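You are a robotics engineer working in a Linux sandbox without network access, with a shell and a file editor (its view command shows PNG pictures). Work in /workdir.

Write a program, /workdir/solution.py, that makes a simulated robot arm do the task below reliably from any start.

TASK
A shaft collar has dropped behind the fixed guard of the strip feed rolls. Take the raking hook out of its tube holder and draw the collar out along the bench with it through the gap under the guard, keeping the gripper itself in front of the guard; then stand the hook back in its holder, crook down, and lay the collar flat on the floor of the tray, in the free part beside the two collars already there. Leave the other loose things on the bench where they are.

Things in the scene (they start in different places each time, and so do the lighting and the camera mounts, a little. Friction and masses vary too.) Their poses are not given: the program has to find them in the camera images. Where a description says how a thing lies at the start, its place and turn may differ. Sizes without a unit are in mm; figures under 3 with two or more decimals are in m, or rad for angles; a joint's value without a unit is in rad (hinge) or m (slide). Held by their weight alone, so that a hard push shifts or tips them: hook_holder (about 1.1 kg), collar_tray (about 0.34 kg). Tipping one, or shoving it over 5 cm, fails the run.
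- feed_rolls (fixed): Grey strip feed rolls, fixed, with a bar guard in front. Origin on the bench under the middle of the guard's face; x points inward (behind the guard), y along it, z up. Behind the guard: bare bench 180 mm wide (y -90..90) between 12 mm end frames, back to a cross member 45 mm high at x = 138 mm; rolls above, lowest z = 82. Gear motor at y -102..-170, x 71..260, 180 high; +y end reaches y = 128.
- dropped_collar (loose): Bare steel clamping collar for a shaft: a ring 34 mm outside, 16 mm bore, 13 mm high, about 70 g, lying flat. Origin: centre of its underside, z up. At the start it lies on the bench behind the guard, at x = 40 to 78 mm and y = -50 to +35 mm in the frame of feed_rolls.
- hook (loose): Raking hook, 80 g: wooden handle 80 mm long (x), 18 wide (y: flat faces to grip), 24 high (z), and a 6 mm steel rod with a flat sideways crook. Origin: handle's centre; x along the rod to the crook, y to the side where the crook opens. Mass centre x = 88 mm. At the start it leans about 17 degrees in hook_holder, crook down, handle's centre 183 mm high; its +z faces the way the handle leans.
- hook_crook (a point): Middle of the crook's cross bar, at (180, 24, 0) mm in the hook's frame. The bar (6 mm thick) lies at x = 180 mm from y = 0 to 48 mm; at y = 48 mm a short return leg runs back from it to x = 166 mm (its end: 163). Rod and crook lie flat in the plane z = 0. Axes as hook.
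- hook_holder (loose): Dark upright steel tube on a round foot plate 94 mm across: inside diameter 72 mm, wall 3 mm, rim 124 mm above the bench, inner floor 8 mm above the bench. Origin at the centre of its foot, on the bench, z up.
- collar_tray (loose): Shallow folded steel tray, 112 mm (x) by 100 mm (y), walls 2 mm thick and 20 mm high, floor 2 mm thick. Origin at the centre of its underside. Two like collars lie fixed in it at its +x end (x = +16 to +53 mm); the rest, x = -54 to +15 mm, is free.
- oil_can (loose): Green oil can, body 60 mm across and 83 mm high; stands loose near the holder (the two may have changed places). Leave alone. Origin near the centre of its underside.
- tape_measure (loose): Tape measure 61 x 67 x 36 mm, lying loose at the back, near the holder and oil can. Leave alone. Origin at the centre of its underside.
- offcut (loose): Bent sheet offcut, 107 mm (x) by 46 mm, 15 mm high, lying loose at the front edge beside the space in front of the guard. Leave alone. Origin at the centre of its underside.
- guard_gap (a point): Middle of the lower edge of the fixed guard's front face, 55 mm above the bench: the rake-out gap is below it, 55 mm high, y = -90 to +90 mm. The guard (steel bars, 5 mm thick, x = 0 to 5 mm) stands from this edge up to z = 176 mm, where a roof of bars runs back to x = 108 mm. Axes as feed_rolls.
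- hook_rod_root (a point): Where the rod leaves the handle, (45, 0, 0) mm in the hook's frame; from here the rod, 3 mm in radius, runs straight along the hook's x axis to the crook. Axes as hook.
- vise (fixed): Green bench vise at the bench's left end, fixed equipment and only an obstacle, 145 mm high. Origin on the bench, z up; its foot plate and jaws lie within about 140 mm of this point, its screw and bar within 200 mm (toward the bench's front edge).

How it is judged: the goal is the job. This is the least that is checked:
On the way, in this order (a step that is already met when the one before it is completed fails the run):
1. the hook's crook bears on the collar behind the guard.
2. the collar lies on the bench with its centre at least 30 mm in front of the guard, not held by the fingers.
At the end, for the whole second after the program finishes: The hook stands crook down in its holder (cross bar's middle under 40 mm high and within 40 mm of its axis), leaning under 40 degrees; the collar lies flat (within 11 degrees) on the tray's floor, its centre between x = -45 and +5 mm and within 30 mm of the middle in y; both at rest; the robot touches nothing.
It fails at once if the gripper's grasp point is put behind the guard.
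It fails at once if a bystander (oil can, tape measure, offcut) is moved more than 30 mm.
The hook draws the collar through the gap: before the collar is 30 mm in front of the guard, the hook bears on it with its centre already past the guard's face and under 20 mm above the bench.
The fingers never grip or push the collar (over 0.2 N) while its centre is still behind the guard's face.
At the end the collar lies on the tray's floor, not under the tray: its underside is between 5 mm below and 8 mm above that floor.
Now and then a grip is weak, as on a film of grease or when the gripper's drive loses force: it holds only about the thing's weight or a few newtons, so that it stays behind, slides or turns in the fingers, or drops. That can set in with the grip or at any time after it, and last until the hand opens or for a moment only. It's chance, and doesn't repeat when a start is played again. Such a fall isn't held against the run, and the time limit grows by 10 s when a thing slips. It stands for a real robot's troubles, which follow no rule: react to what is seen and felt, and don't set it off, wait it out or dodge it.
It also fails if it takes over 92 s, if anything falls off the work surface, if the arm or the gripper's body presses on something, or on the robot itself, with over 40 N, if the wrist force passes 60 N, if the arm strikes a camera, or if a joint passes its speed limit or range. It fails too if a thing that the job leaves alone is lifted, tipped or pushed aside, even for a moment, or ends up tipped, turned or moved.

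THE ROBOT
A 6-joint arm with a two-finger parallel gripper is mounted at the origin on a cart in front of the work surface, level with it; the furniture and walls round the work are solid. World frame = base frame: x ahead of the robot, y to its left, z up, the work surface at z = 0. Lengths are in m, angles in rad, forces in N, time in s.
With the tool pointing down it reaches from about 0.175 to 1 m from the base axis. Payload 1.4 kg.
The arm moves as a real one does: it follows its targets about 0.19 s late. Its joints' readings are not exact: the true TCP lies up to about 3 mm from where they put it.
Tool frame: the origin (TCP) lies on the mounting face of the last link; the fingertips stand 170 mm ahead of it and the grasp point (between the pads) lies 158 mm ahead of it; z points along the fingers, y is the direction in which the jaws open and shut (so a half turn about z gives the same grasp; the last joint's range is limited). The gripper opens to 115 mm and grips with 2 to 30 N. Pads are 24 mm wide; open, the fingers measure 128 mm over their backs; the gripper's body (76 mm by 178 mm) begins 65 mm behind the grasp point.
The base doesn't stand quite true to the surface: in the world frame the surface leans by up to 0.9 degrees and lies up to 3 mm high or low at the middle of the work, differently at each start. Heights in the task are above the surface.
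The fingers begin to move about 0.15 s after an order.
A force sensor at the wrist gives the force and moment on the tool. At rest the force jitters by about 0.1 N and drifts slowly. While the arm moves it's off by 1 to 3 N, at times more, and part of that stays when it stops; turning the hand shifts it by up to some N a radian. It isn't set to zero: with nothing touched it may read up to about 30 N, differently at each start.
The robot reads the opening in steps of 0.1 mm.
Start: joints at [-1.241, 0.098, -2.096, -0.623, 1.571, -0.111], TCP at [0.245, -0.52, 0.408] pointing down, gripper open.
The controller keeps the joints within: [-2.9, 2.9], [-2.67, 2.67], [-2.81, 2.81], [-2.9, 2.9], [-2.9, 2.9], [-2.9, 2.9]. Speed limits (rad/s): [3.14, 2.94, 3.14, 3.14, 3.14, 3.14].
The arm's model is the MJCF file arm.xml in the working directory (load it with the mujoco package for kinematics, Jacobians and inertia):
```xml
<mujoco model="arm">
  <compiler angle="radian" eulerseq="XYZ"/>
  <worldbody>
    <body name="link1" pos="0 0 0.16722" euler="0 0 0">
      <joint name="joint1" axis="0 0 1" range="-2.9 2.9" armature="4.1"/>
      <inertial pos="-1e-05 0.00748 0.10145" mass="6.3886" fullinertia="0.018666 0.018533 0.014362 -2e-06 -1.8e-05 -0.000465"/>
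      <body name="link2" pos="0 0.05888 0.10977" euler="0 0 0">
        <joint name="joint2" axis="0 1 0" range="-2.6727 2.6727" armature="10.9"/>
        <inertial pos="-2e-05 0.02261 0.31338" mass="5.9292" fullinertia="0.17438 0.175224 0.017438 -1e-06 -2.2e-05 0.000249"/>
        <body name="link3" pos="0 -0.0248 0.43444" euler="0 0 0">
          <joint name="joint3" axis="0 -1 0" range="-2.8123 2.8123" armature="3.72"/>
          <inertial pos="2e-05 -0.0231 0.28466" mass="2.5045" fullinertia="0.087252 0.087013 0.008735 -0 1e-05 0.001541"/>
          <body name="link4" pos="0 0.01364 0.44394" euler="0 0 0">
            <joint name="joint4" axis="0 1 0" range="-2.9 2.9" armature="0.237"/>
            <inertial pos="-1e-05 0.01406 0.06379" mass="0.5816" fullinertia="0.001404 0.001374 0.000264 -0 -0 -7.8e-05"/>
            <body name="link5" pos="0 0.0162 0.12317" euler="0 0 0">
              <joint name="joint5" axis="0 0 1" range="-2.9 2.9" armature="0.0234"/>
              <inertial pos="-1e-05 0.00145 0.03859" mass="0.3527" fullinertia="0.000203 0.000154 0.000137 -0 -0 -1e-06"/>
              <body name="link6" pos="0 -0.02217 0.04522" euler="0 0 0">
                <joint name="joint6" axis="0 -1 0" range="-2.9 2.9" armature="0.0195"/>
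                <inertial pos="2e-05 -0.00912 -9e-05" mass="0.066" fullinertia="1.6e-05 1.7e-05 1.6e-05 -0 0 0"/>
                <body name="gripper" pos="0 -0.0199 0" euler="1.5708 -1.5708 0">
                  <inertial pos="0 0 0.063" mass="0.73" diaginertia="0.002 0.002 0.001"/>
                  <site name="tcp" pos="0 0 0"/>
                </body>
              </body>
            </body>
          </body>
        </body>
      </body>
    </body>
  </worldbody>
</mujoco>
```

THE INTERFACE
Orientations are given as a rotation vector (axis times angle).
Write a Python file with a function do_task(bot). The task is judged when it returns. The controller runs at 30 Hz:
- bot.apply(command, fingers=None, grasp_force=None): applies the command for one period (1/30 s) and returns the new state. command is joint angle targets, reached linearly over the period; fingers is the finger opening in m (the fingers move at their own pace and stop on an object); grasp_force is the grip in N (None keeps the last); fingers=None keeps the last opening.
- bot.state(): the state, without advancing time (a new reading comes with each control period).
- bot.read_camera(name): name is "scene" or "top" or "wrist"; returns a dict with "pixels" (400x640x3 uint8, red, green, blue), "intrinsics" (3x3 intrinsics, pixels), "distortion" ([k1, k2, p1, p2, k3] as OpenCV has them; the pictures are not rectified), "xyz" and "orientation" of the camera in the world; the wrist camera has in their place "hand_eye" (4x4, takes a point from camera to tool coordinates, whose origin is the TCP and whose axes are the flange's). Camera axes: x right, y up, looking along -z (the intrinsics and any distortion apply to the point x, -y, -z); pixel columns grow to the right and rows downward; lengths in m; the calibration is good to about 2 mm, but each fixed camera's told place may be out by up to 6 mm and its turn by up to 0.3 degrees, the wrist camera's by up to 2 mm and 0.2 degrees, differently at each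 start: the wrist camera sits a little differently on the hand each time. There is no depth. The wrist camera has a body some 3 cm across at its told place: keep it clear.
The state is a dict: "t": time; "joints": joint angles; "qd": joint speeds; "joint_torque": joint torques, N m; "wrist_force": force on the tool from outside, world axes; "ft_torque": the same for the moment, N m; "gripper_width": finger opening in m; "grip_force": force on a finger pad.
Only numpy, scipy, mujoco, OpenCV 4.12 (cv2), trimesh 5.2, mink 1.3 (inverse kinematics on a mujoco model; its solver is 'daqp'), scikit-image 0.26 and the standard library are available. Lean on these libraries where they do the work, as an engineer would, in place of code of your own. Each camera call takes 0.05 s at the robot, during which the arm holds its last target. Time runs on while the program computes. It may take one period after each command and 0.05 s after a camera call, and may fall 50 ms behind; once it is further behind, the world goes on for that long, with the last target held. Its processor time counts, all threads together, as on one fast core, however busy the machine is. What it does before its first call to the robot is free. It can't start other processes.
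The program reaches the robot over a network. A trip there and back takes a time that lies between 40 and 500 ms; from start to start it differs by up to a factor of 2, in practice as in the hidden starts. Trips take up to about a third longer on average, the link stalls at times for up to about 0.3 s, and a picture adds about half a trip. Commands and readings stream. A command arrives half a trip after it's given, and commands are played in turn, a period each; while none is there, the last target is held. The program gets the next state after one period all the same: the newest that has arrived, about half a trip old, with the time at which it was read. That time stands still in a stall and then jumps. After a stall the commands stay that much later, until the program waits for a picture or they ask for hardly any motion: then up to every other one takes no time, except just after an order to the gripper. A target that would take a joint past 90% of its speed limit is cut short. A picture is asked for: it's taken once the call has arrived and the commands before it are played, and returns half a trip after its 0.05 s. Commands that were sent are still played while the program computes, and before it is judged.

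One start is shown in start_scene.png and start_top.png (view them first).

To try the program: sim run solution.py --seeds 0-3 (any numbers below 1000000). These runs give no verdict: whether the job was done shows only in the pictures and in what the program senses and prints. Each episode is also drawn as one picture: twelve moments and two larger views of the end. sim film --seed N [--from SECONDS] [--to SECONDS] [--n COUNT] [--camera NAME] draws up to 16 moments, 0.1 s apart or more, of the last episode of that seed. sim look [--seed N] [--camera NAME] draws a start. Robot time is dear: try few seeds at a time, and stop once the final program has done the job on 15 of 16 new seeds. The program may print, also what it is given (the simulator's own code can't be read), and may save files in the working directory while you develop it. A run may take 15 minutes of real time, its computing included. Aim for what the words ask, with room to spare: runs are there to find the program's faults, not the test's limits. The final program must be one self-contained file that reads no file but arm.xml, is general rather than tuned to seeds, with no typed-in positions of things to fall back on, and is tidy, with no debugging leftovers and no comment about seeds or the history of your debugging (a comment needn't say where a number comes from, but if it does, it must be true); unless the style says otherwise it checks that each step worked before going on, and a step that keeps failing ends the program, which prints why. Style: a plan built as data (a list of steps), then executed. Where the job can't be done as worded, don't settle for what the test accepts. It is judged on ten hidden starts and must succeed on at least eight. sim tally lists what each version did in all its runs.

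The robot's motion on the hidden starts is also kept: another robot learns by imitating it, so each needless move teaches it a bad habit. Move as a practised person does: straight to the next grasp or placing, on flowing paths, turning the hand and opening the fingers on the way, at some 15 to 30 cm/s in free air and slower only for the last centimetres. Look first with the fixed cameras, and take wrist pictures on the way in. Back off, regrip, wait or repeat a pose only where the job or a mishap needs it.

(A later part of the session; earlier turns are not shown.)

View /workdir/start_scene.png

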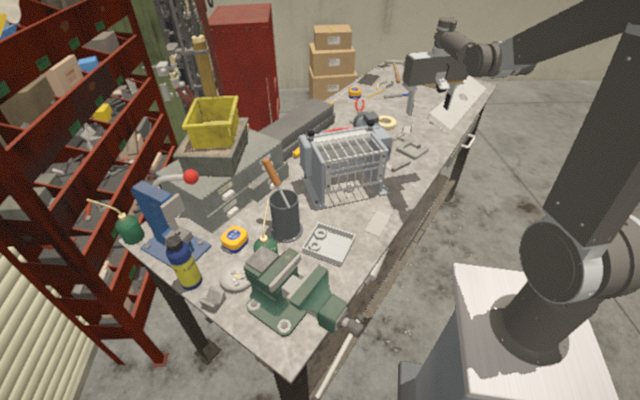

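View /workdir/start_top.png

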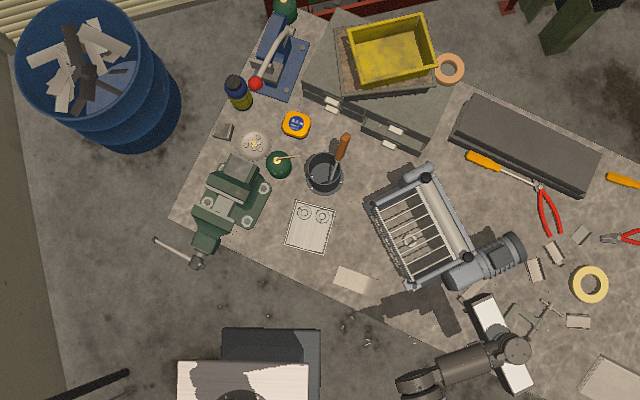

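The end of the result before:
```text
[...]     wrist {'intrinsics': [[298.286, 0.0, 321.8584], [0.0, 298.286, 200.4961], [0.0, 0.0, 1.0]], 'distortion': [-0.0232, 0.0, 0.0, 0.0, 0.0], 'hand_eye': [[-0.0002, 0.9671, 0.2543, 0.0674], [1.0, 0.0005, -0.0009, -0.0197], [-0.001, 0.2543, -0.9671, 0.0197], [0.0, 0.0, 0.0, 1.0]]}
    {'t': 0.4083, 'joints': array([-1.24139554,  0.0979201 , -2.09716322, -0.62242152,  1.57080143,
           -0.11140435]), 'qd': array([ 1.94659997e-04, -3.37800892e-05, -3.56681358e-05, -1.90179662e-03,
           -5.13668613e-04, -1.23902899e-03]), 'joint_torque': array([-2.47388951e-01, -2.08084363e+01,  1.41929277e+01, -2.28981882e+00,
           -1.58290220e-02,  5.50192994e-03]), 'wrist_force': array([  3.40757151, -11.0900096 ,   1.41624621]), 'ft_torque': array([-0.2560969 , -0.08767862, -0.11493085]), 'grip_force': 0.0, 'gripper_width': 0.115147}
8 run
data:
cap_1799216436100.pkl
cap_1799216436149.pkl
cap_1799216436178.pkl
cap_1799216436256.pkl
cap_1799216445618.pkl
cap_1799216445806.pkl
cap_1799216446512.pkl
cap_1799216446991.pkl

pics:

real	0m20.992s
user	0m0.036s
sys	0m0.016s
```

```bash
cd /workdir; cat > /tmp/m.py <<'E'
import pickle,glob,numpy as np,cv2,os
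xs=[0.3862,0.4033,0.368,0.3655,0.4003,0.3626,0.3856,0.3769]
for f in glob.glob('data/cap_1*'):
    d=pickle.load(open(f,'rb')); i=int(np.argmin(abs(np.array(xs)-d['top']['xyz'][0]))); os.rename(f,f'data/cap{i}.pkl')
D=[pickle.load(open(f'data/cap{i}.pkl','rb')) for i in range(8)]
for n,sl,k in(('top',np.s_[60:360,150:560],2),('scene',np.s_[80:330,160:480],2.5)):
    ims=[cv2.resize(d[n]['pixels'][sl][...,::-1],None,fx=k,fy=k,interpolation=cv2.INTER_CUBIC) for d in D]
    for j in (0,4):
        cv2.imwrite(f'/tmp/{n}{j}.png',np.vstack([np.hstack(ims[j:j+2]),np.hstack(ims[j+2:j+4])]))
cv2.imwrite('/tmp/w.png',np.hstack([d['wrist']['pixels'][...,::-1] for d in D[:2]]))
E
python /tmp/m.py
```

View /tmp/top0.png

View /tmp/top4.png

View /tmp/scene0.png

View /tmp/scene4.png

View /tmp/w.png

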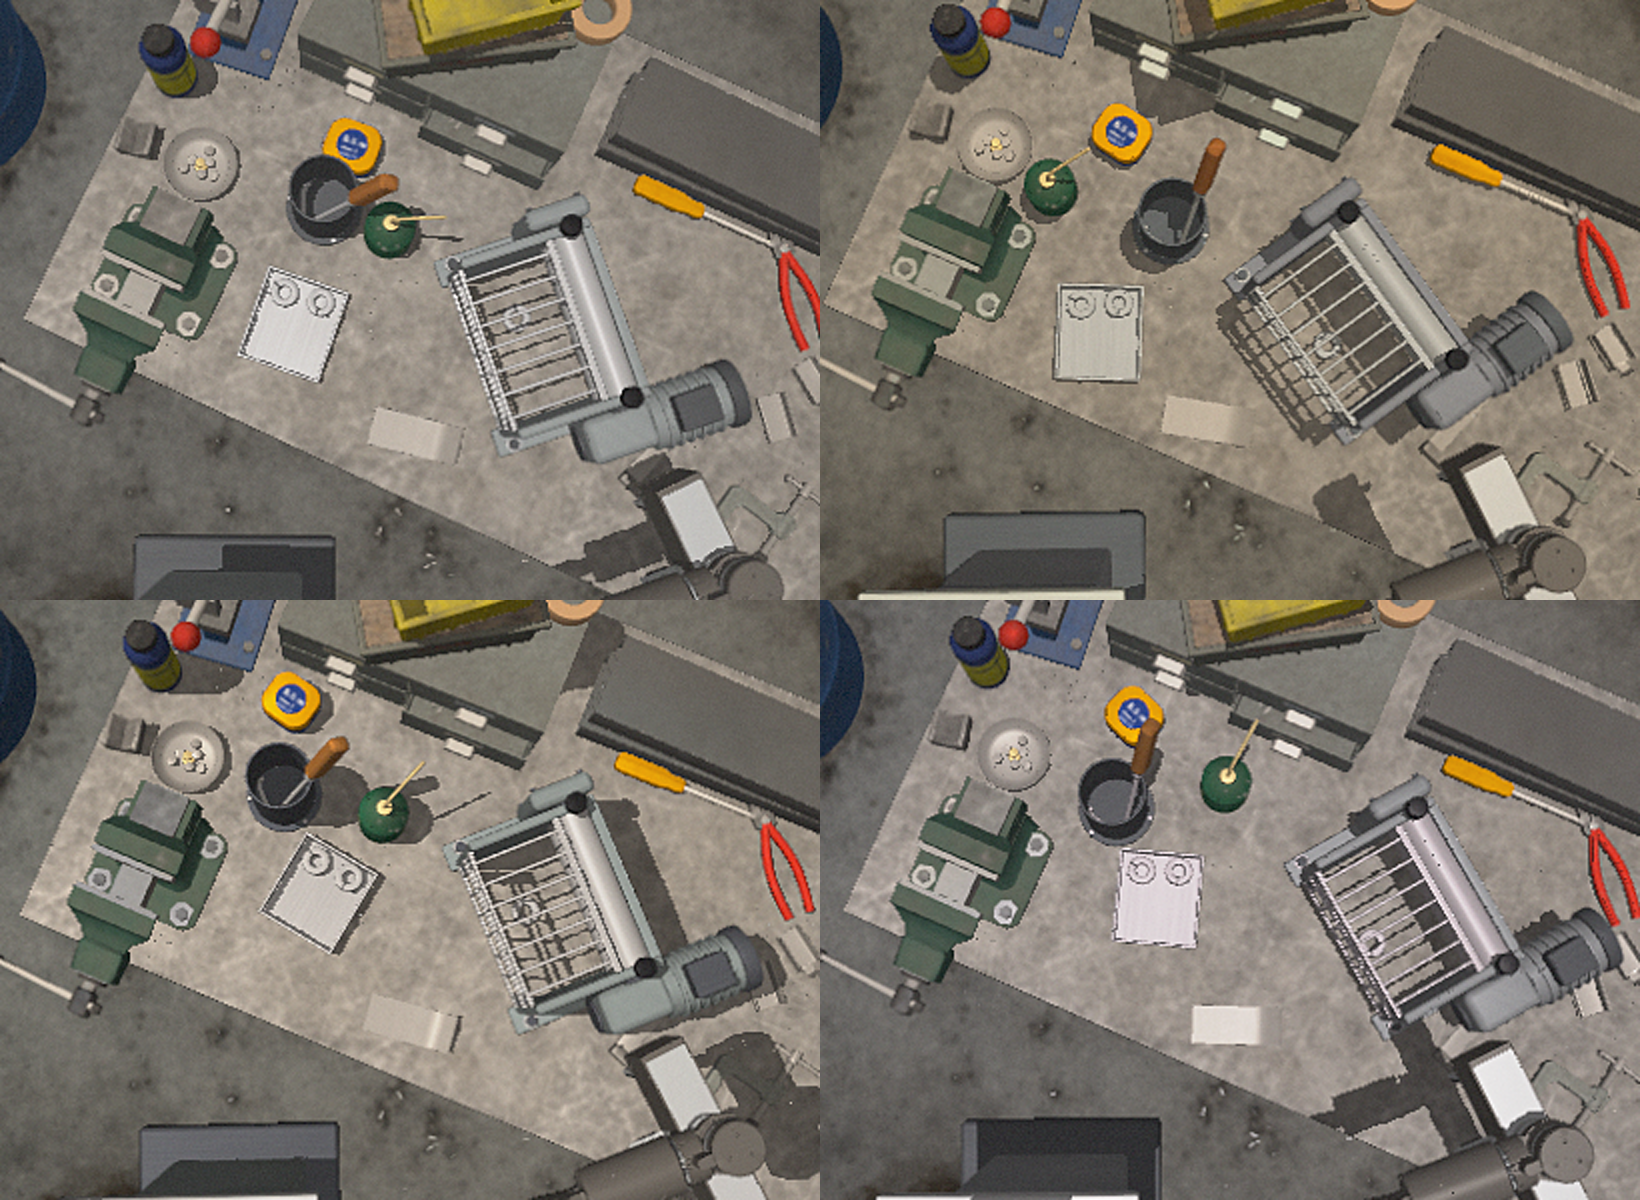

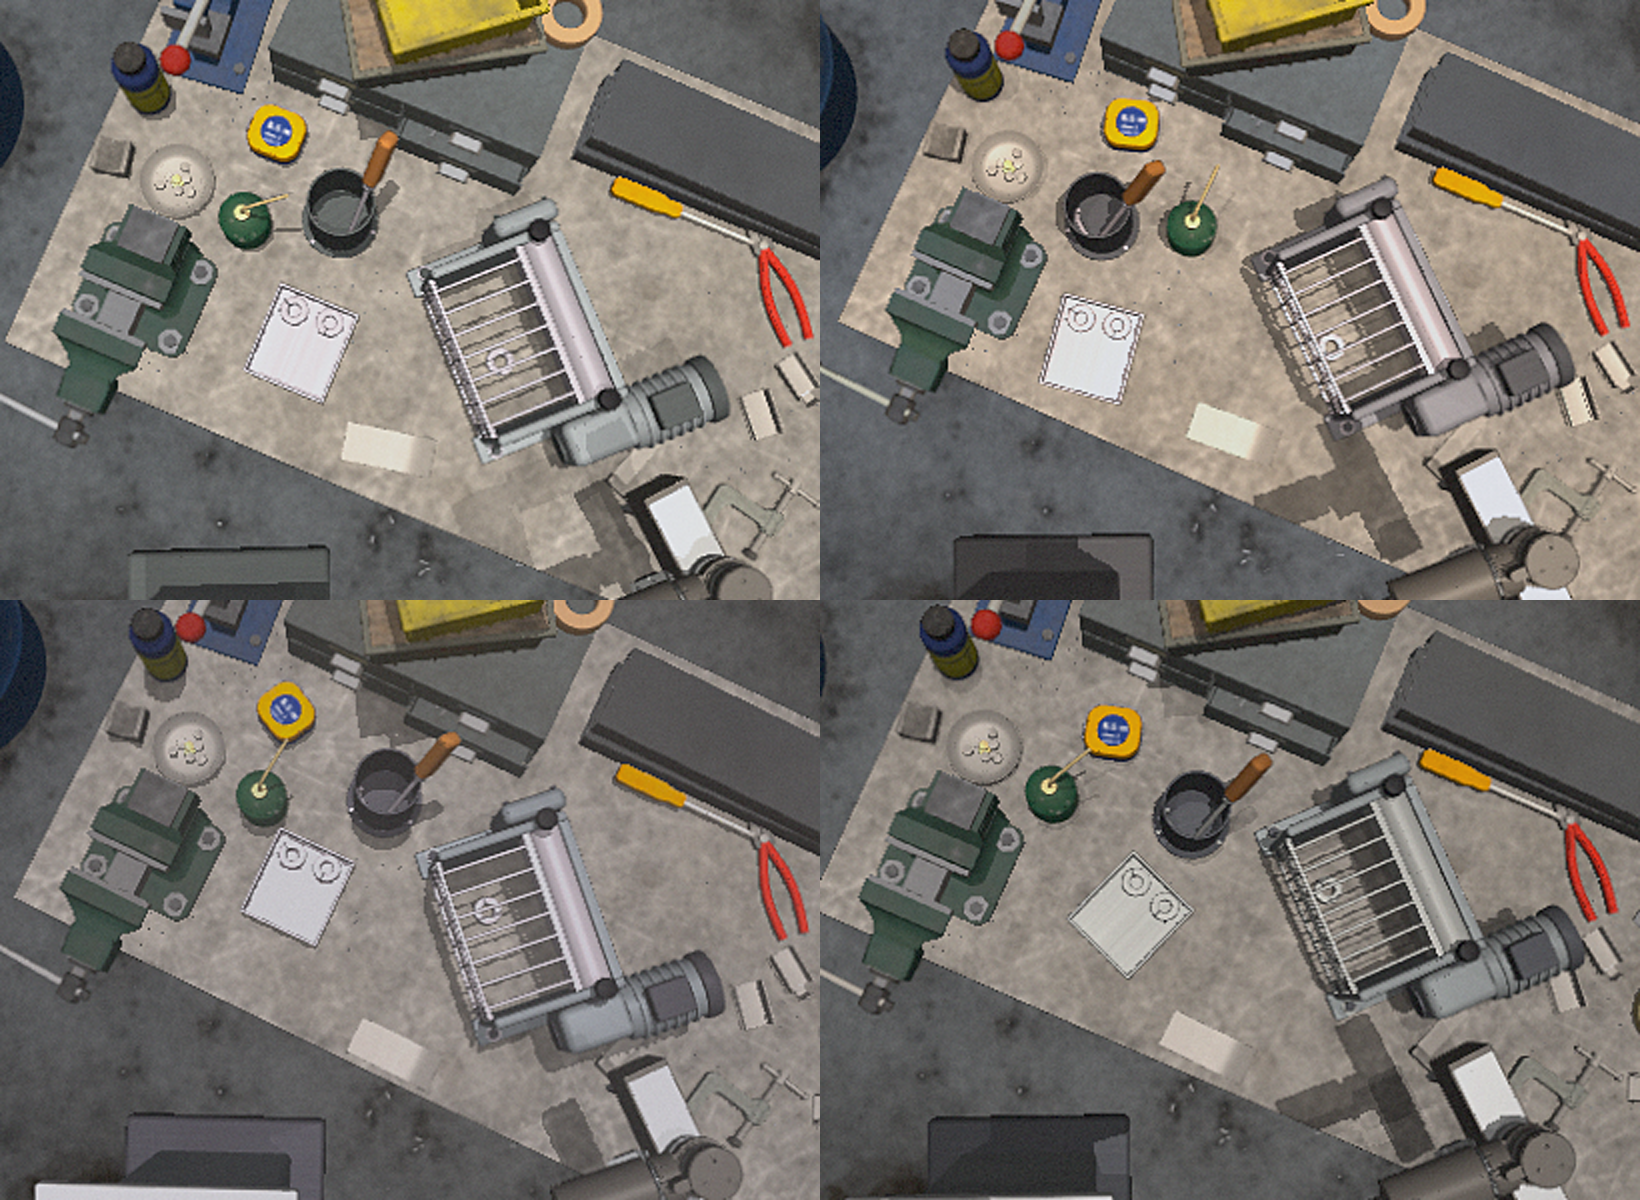

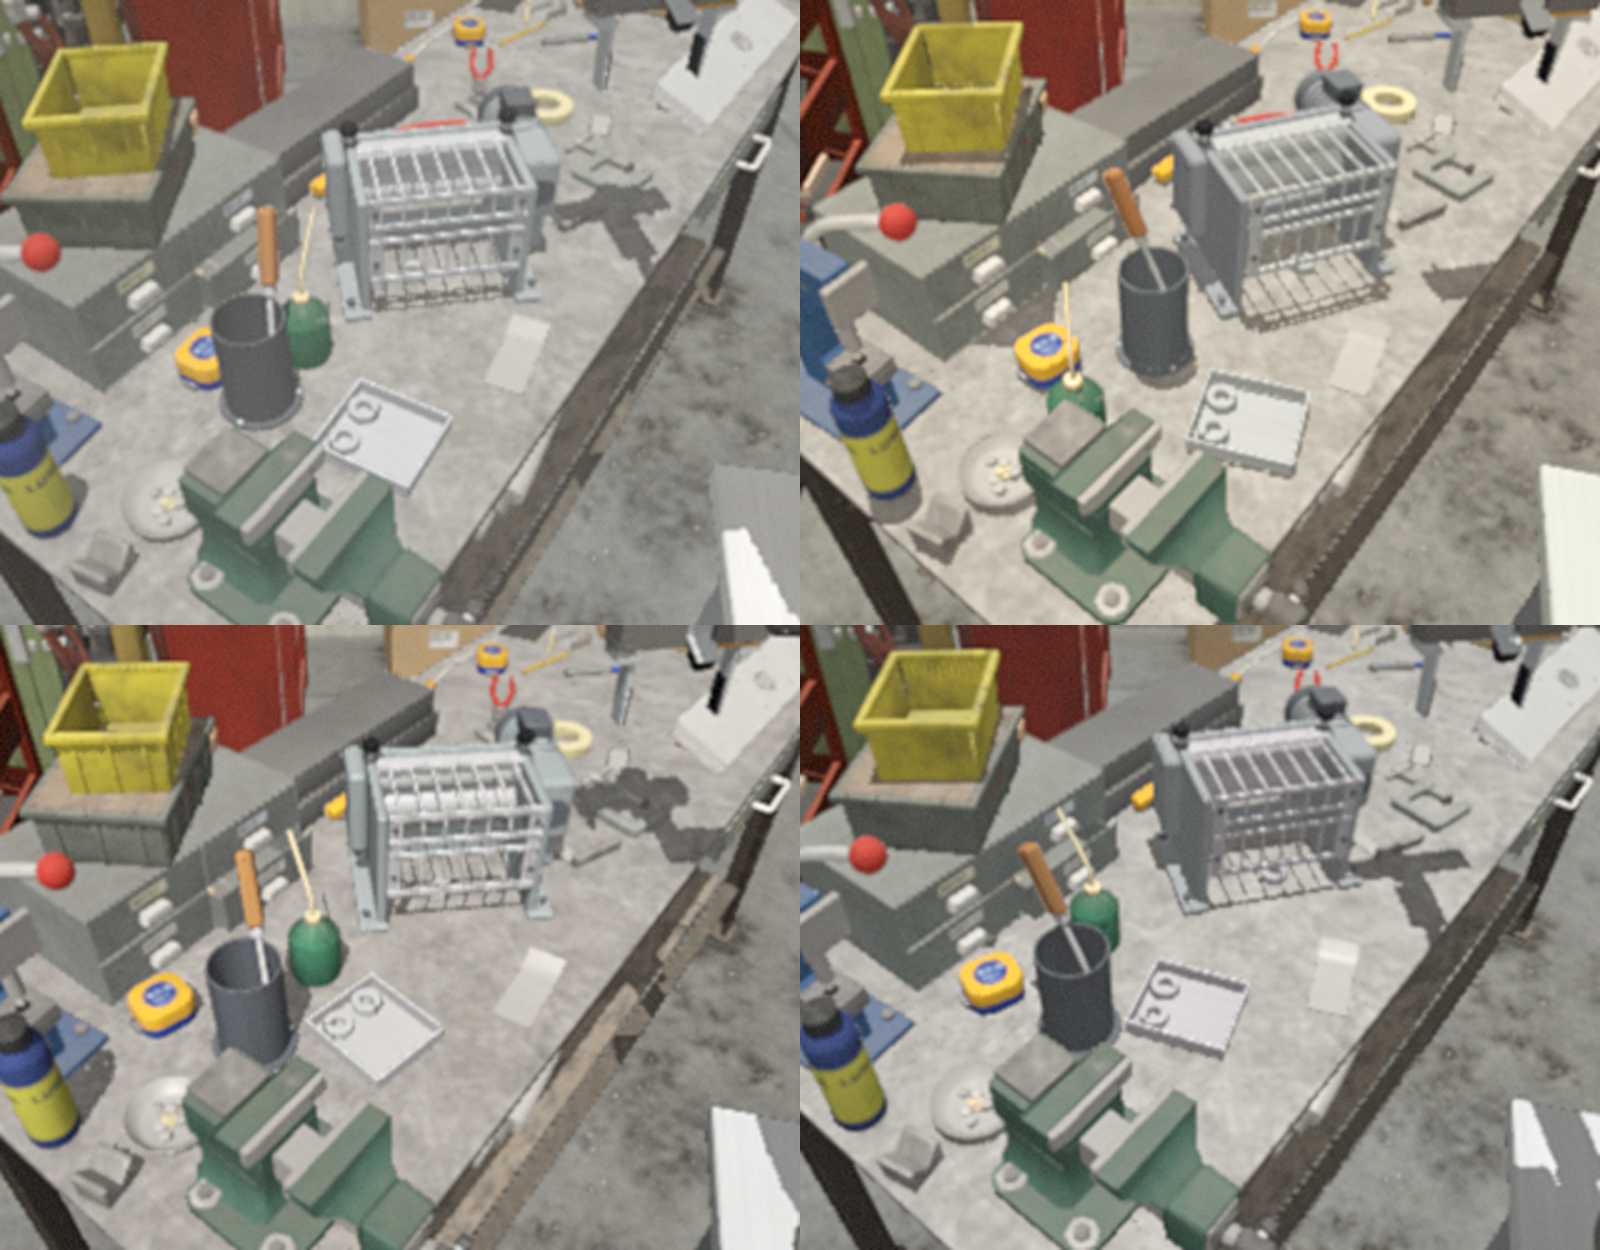

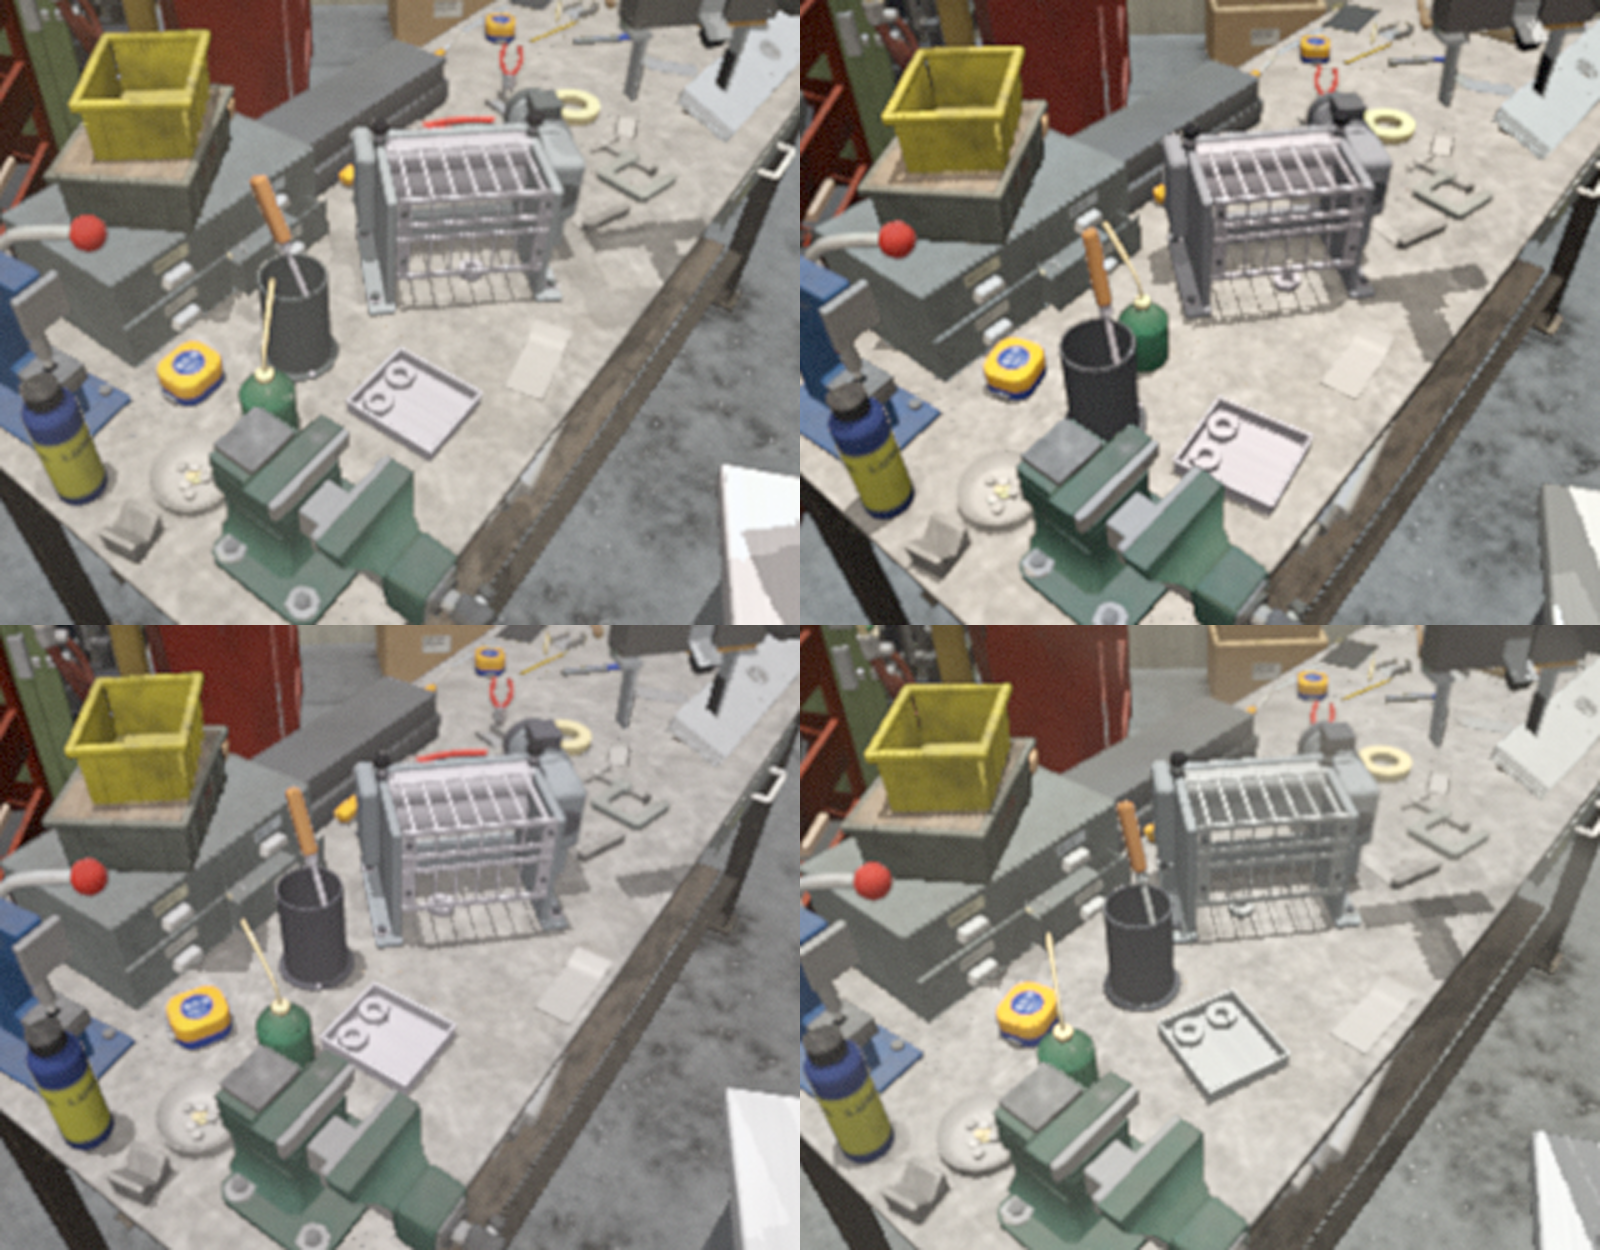

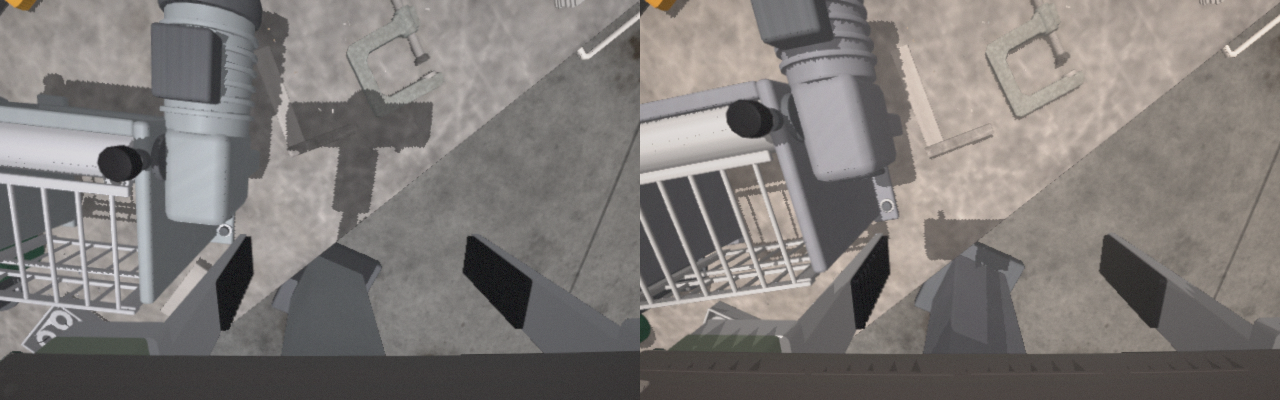

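```bash
cd /workdir; mkdir -p dev; cat > dev/lib.py <<'E'
import pickle,numpy as np,cv2,mujoco
from scipy.spatial.transform import Rotation as Rot
M=mujoco.MjModel.from_xml_path('/workdir/arm.xml');Dd=mujoco.MjData(M)
def fk(q):
    Dd.qpos[:]=q;mujoco.mj_kinematics(M,Dd);T=np.eye(4);T[:3,:3]=Dd.site_xmat[0].reshape(3,3);T[:3,3]=Dd.site_xpos[0];return T
class Cam:
    def __init__(s,d,q=None):
        s.im=d['pixels'];s.K=np.array(d['intrinsics']);s.d=np.array(d['distortion'])
        if 'hand_eye' in d: T=fk(q)@np.array(d['hand_eye']);s.R=T[:3,:3];s.p=T[:3,3]
        else: s.R=Rot.from_rotvec(d['orientation']).as_matrix();s.p=np.array(d['xyz'])
        s.R=s.R@np.diag([1,-1,-1])
    def proj(s,P):
        c=(np.asarray(P)-s.p)@s.R;x=c[...,:2]/c[...,2:];x=x*(1+s.d[0]*(x**2).sum(-1,keepdims=True));return x*s.K[0,0]+s.K[:2,2]
    def ray(s,uv):
        x=cv2.undistortPoints(np.array(uv,float).reshape(-1,1,2),s.K,s.d).reshape(-1,2);r=np.c_[x,np.ones(len(x))]@s.R.T;return (r/np.linalg.norm(r,axis=1)[:,None]).squeeze()
    def at(s,uv,z):
        r=s.ray(uv);return s.p+r*((z-s.p[2])/r[...,2:])
def tri(*a):
    A=0;b=0
    for c,uv in a:
        r=c.ray(uv);P=np.eye(3)-np.outer(r,r);A=A+P;b=b+P@c.p
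    return np.linalg.solve(A,b)
def load(i):
    d=pickle.load(open(f'/workdir/data/cap{i}.pkl','rb'));return [Cam(d[n],d['state']['joints']) for n in('top','scene','wrist')]
E
cat > /tmp/m.py <<'E'
import sys;sys.path.insert(0,'/workdir/dev')
from lib import *
np.set_printoptions(precision=3,suppress=True)
T=lambda u,v,i:((u-820*(i%2))/2+150-.25,(v-600*(i%4//2))/2+60-.25)
S=lambda u,v,i:((u-800*(i%2))/2.5+160-.3,(v-625*(i%4//2))/2.5+80-.3)
for i,L in {0:dict(k1=((571,226),(348,129)),k2=((631,398),(515,122)),spout=((445,217),(313,207)),htop=((391,182),(267,211)),hbot=((352,198),(269,283)),tb=((581,95),(281,172)),bin=((616,18),(168,45))),
 2:dict(k1=((576,803),(371,745)),k2=((645,967),(527,735)),spout=((424,763),(290,830)),htop=((340,744),(245,856)),hbot=((312,774),(255,926))),
 5:dict(k1=((1381,208),(1191,132)),k2=((1457,369),(1345,122)),spout=((1216,167),(1105,222)),htop=((1155,167),(1090,234)),hbot=((1131,199),(1103,305)))}.items():
    t,s,w=load(i)
    for k,(a,b) in L.items(): print(i,k,tri((t,T(*a,i)),(s,S(*b,i))))
ims=[]
for i in range(8):
    t,s,w=load(i)
    X,Y=np.meshgrid(np.arange(.75,.15,-.00125),np.arange(.3,-.35,-.00125),indexing='ij')
    uv=t.proj(np.dstack([X,Y,0*X])).astype('f4');im=cv2.remap(t.im[...,::-1].copy(),uv,None,cv2.INTER_CUBIC)
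    for x in np.arange(.2,.75,.1):
        for y in np.arange(-.3,.3,.1): cv2.drawMarker(im,(round((.3-y)/.00125),round((.75-x)/.00125)),(0,0,255) if abs(y)<.01 else (255,0,0),0,7)
    ims.append(im)
cv2.imwrite('/tmp/a.png',np.vstack([np.hstack(ims[:4]),np.hstack(ims[4:])]))
E
python /tmp/m.py
```

View /tmp/a.png

```text
0 k1 [ 0.584 -0.432  0.191]
0 k2 [ 0.396 -0.493  0.182]
0 spout [ 0.596 -0.299  0.173]
0 htop [ 0.627 -0.24   0.208]
0 hbot [ 0.62  -0.199  0.147]
0 tb [ 0.719 -0.469  0.097]
0 bin [ 0.799 -0.467  0.265]
2 k1 [ 0.588 -0.459  0.175]
2 k2 [ 0.405 -0.524  0.177]
2 spout [ 0.641 -0.296  0.158]
2 htop [ 0.657 -0.204  0.191]
2 hbot [ 0.64  -0.17   0.129]
5 k1 [ 0.595 -0.442  0.189]
5 k2 [ 0.417 -0.518  0.186]
5 spout [ 0.648 -0.265  0.172]
5 htop [ 0.641 -0.198  0.207]
5 hbot [ 0.621 -0.169  0.14 ]
```

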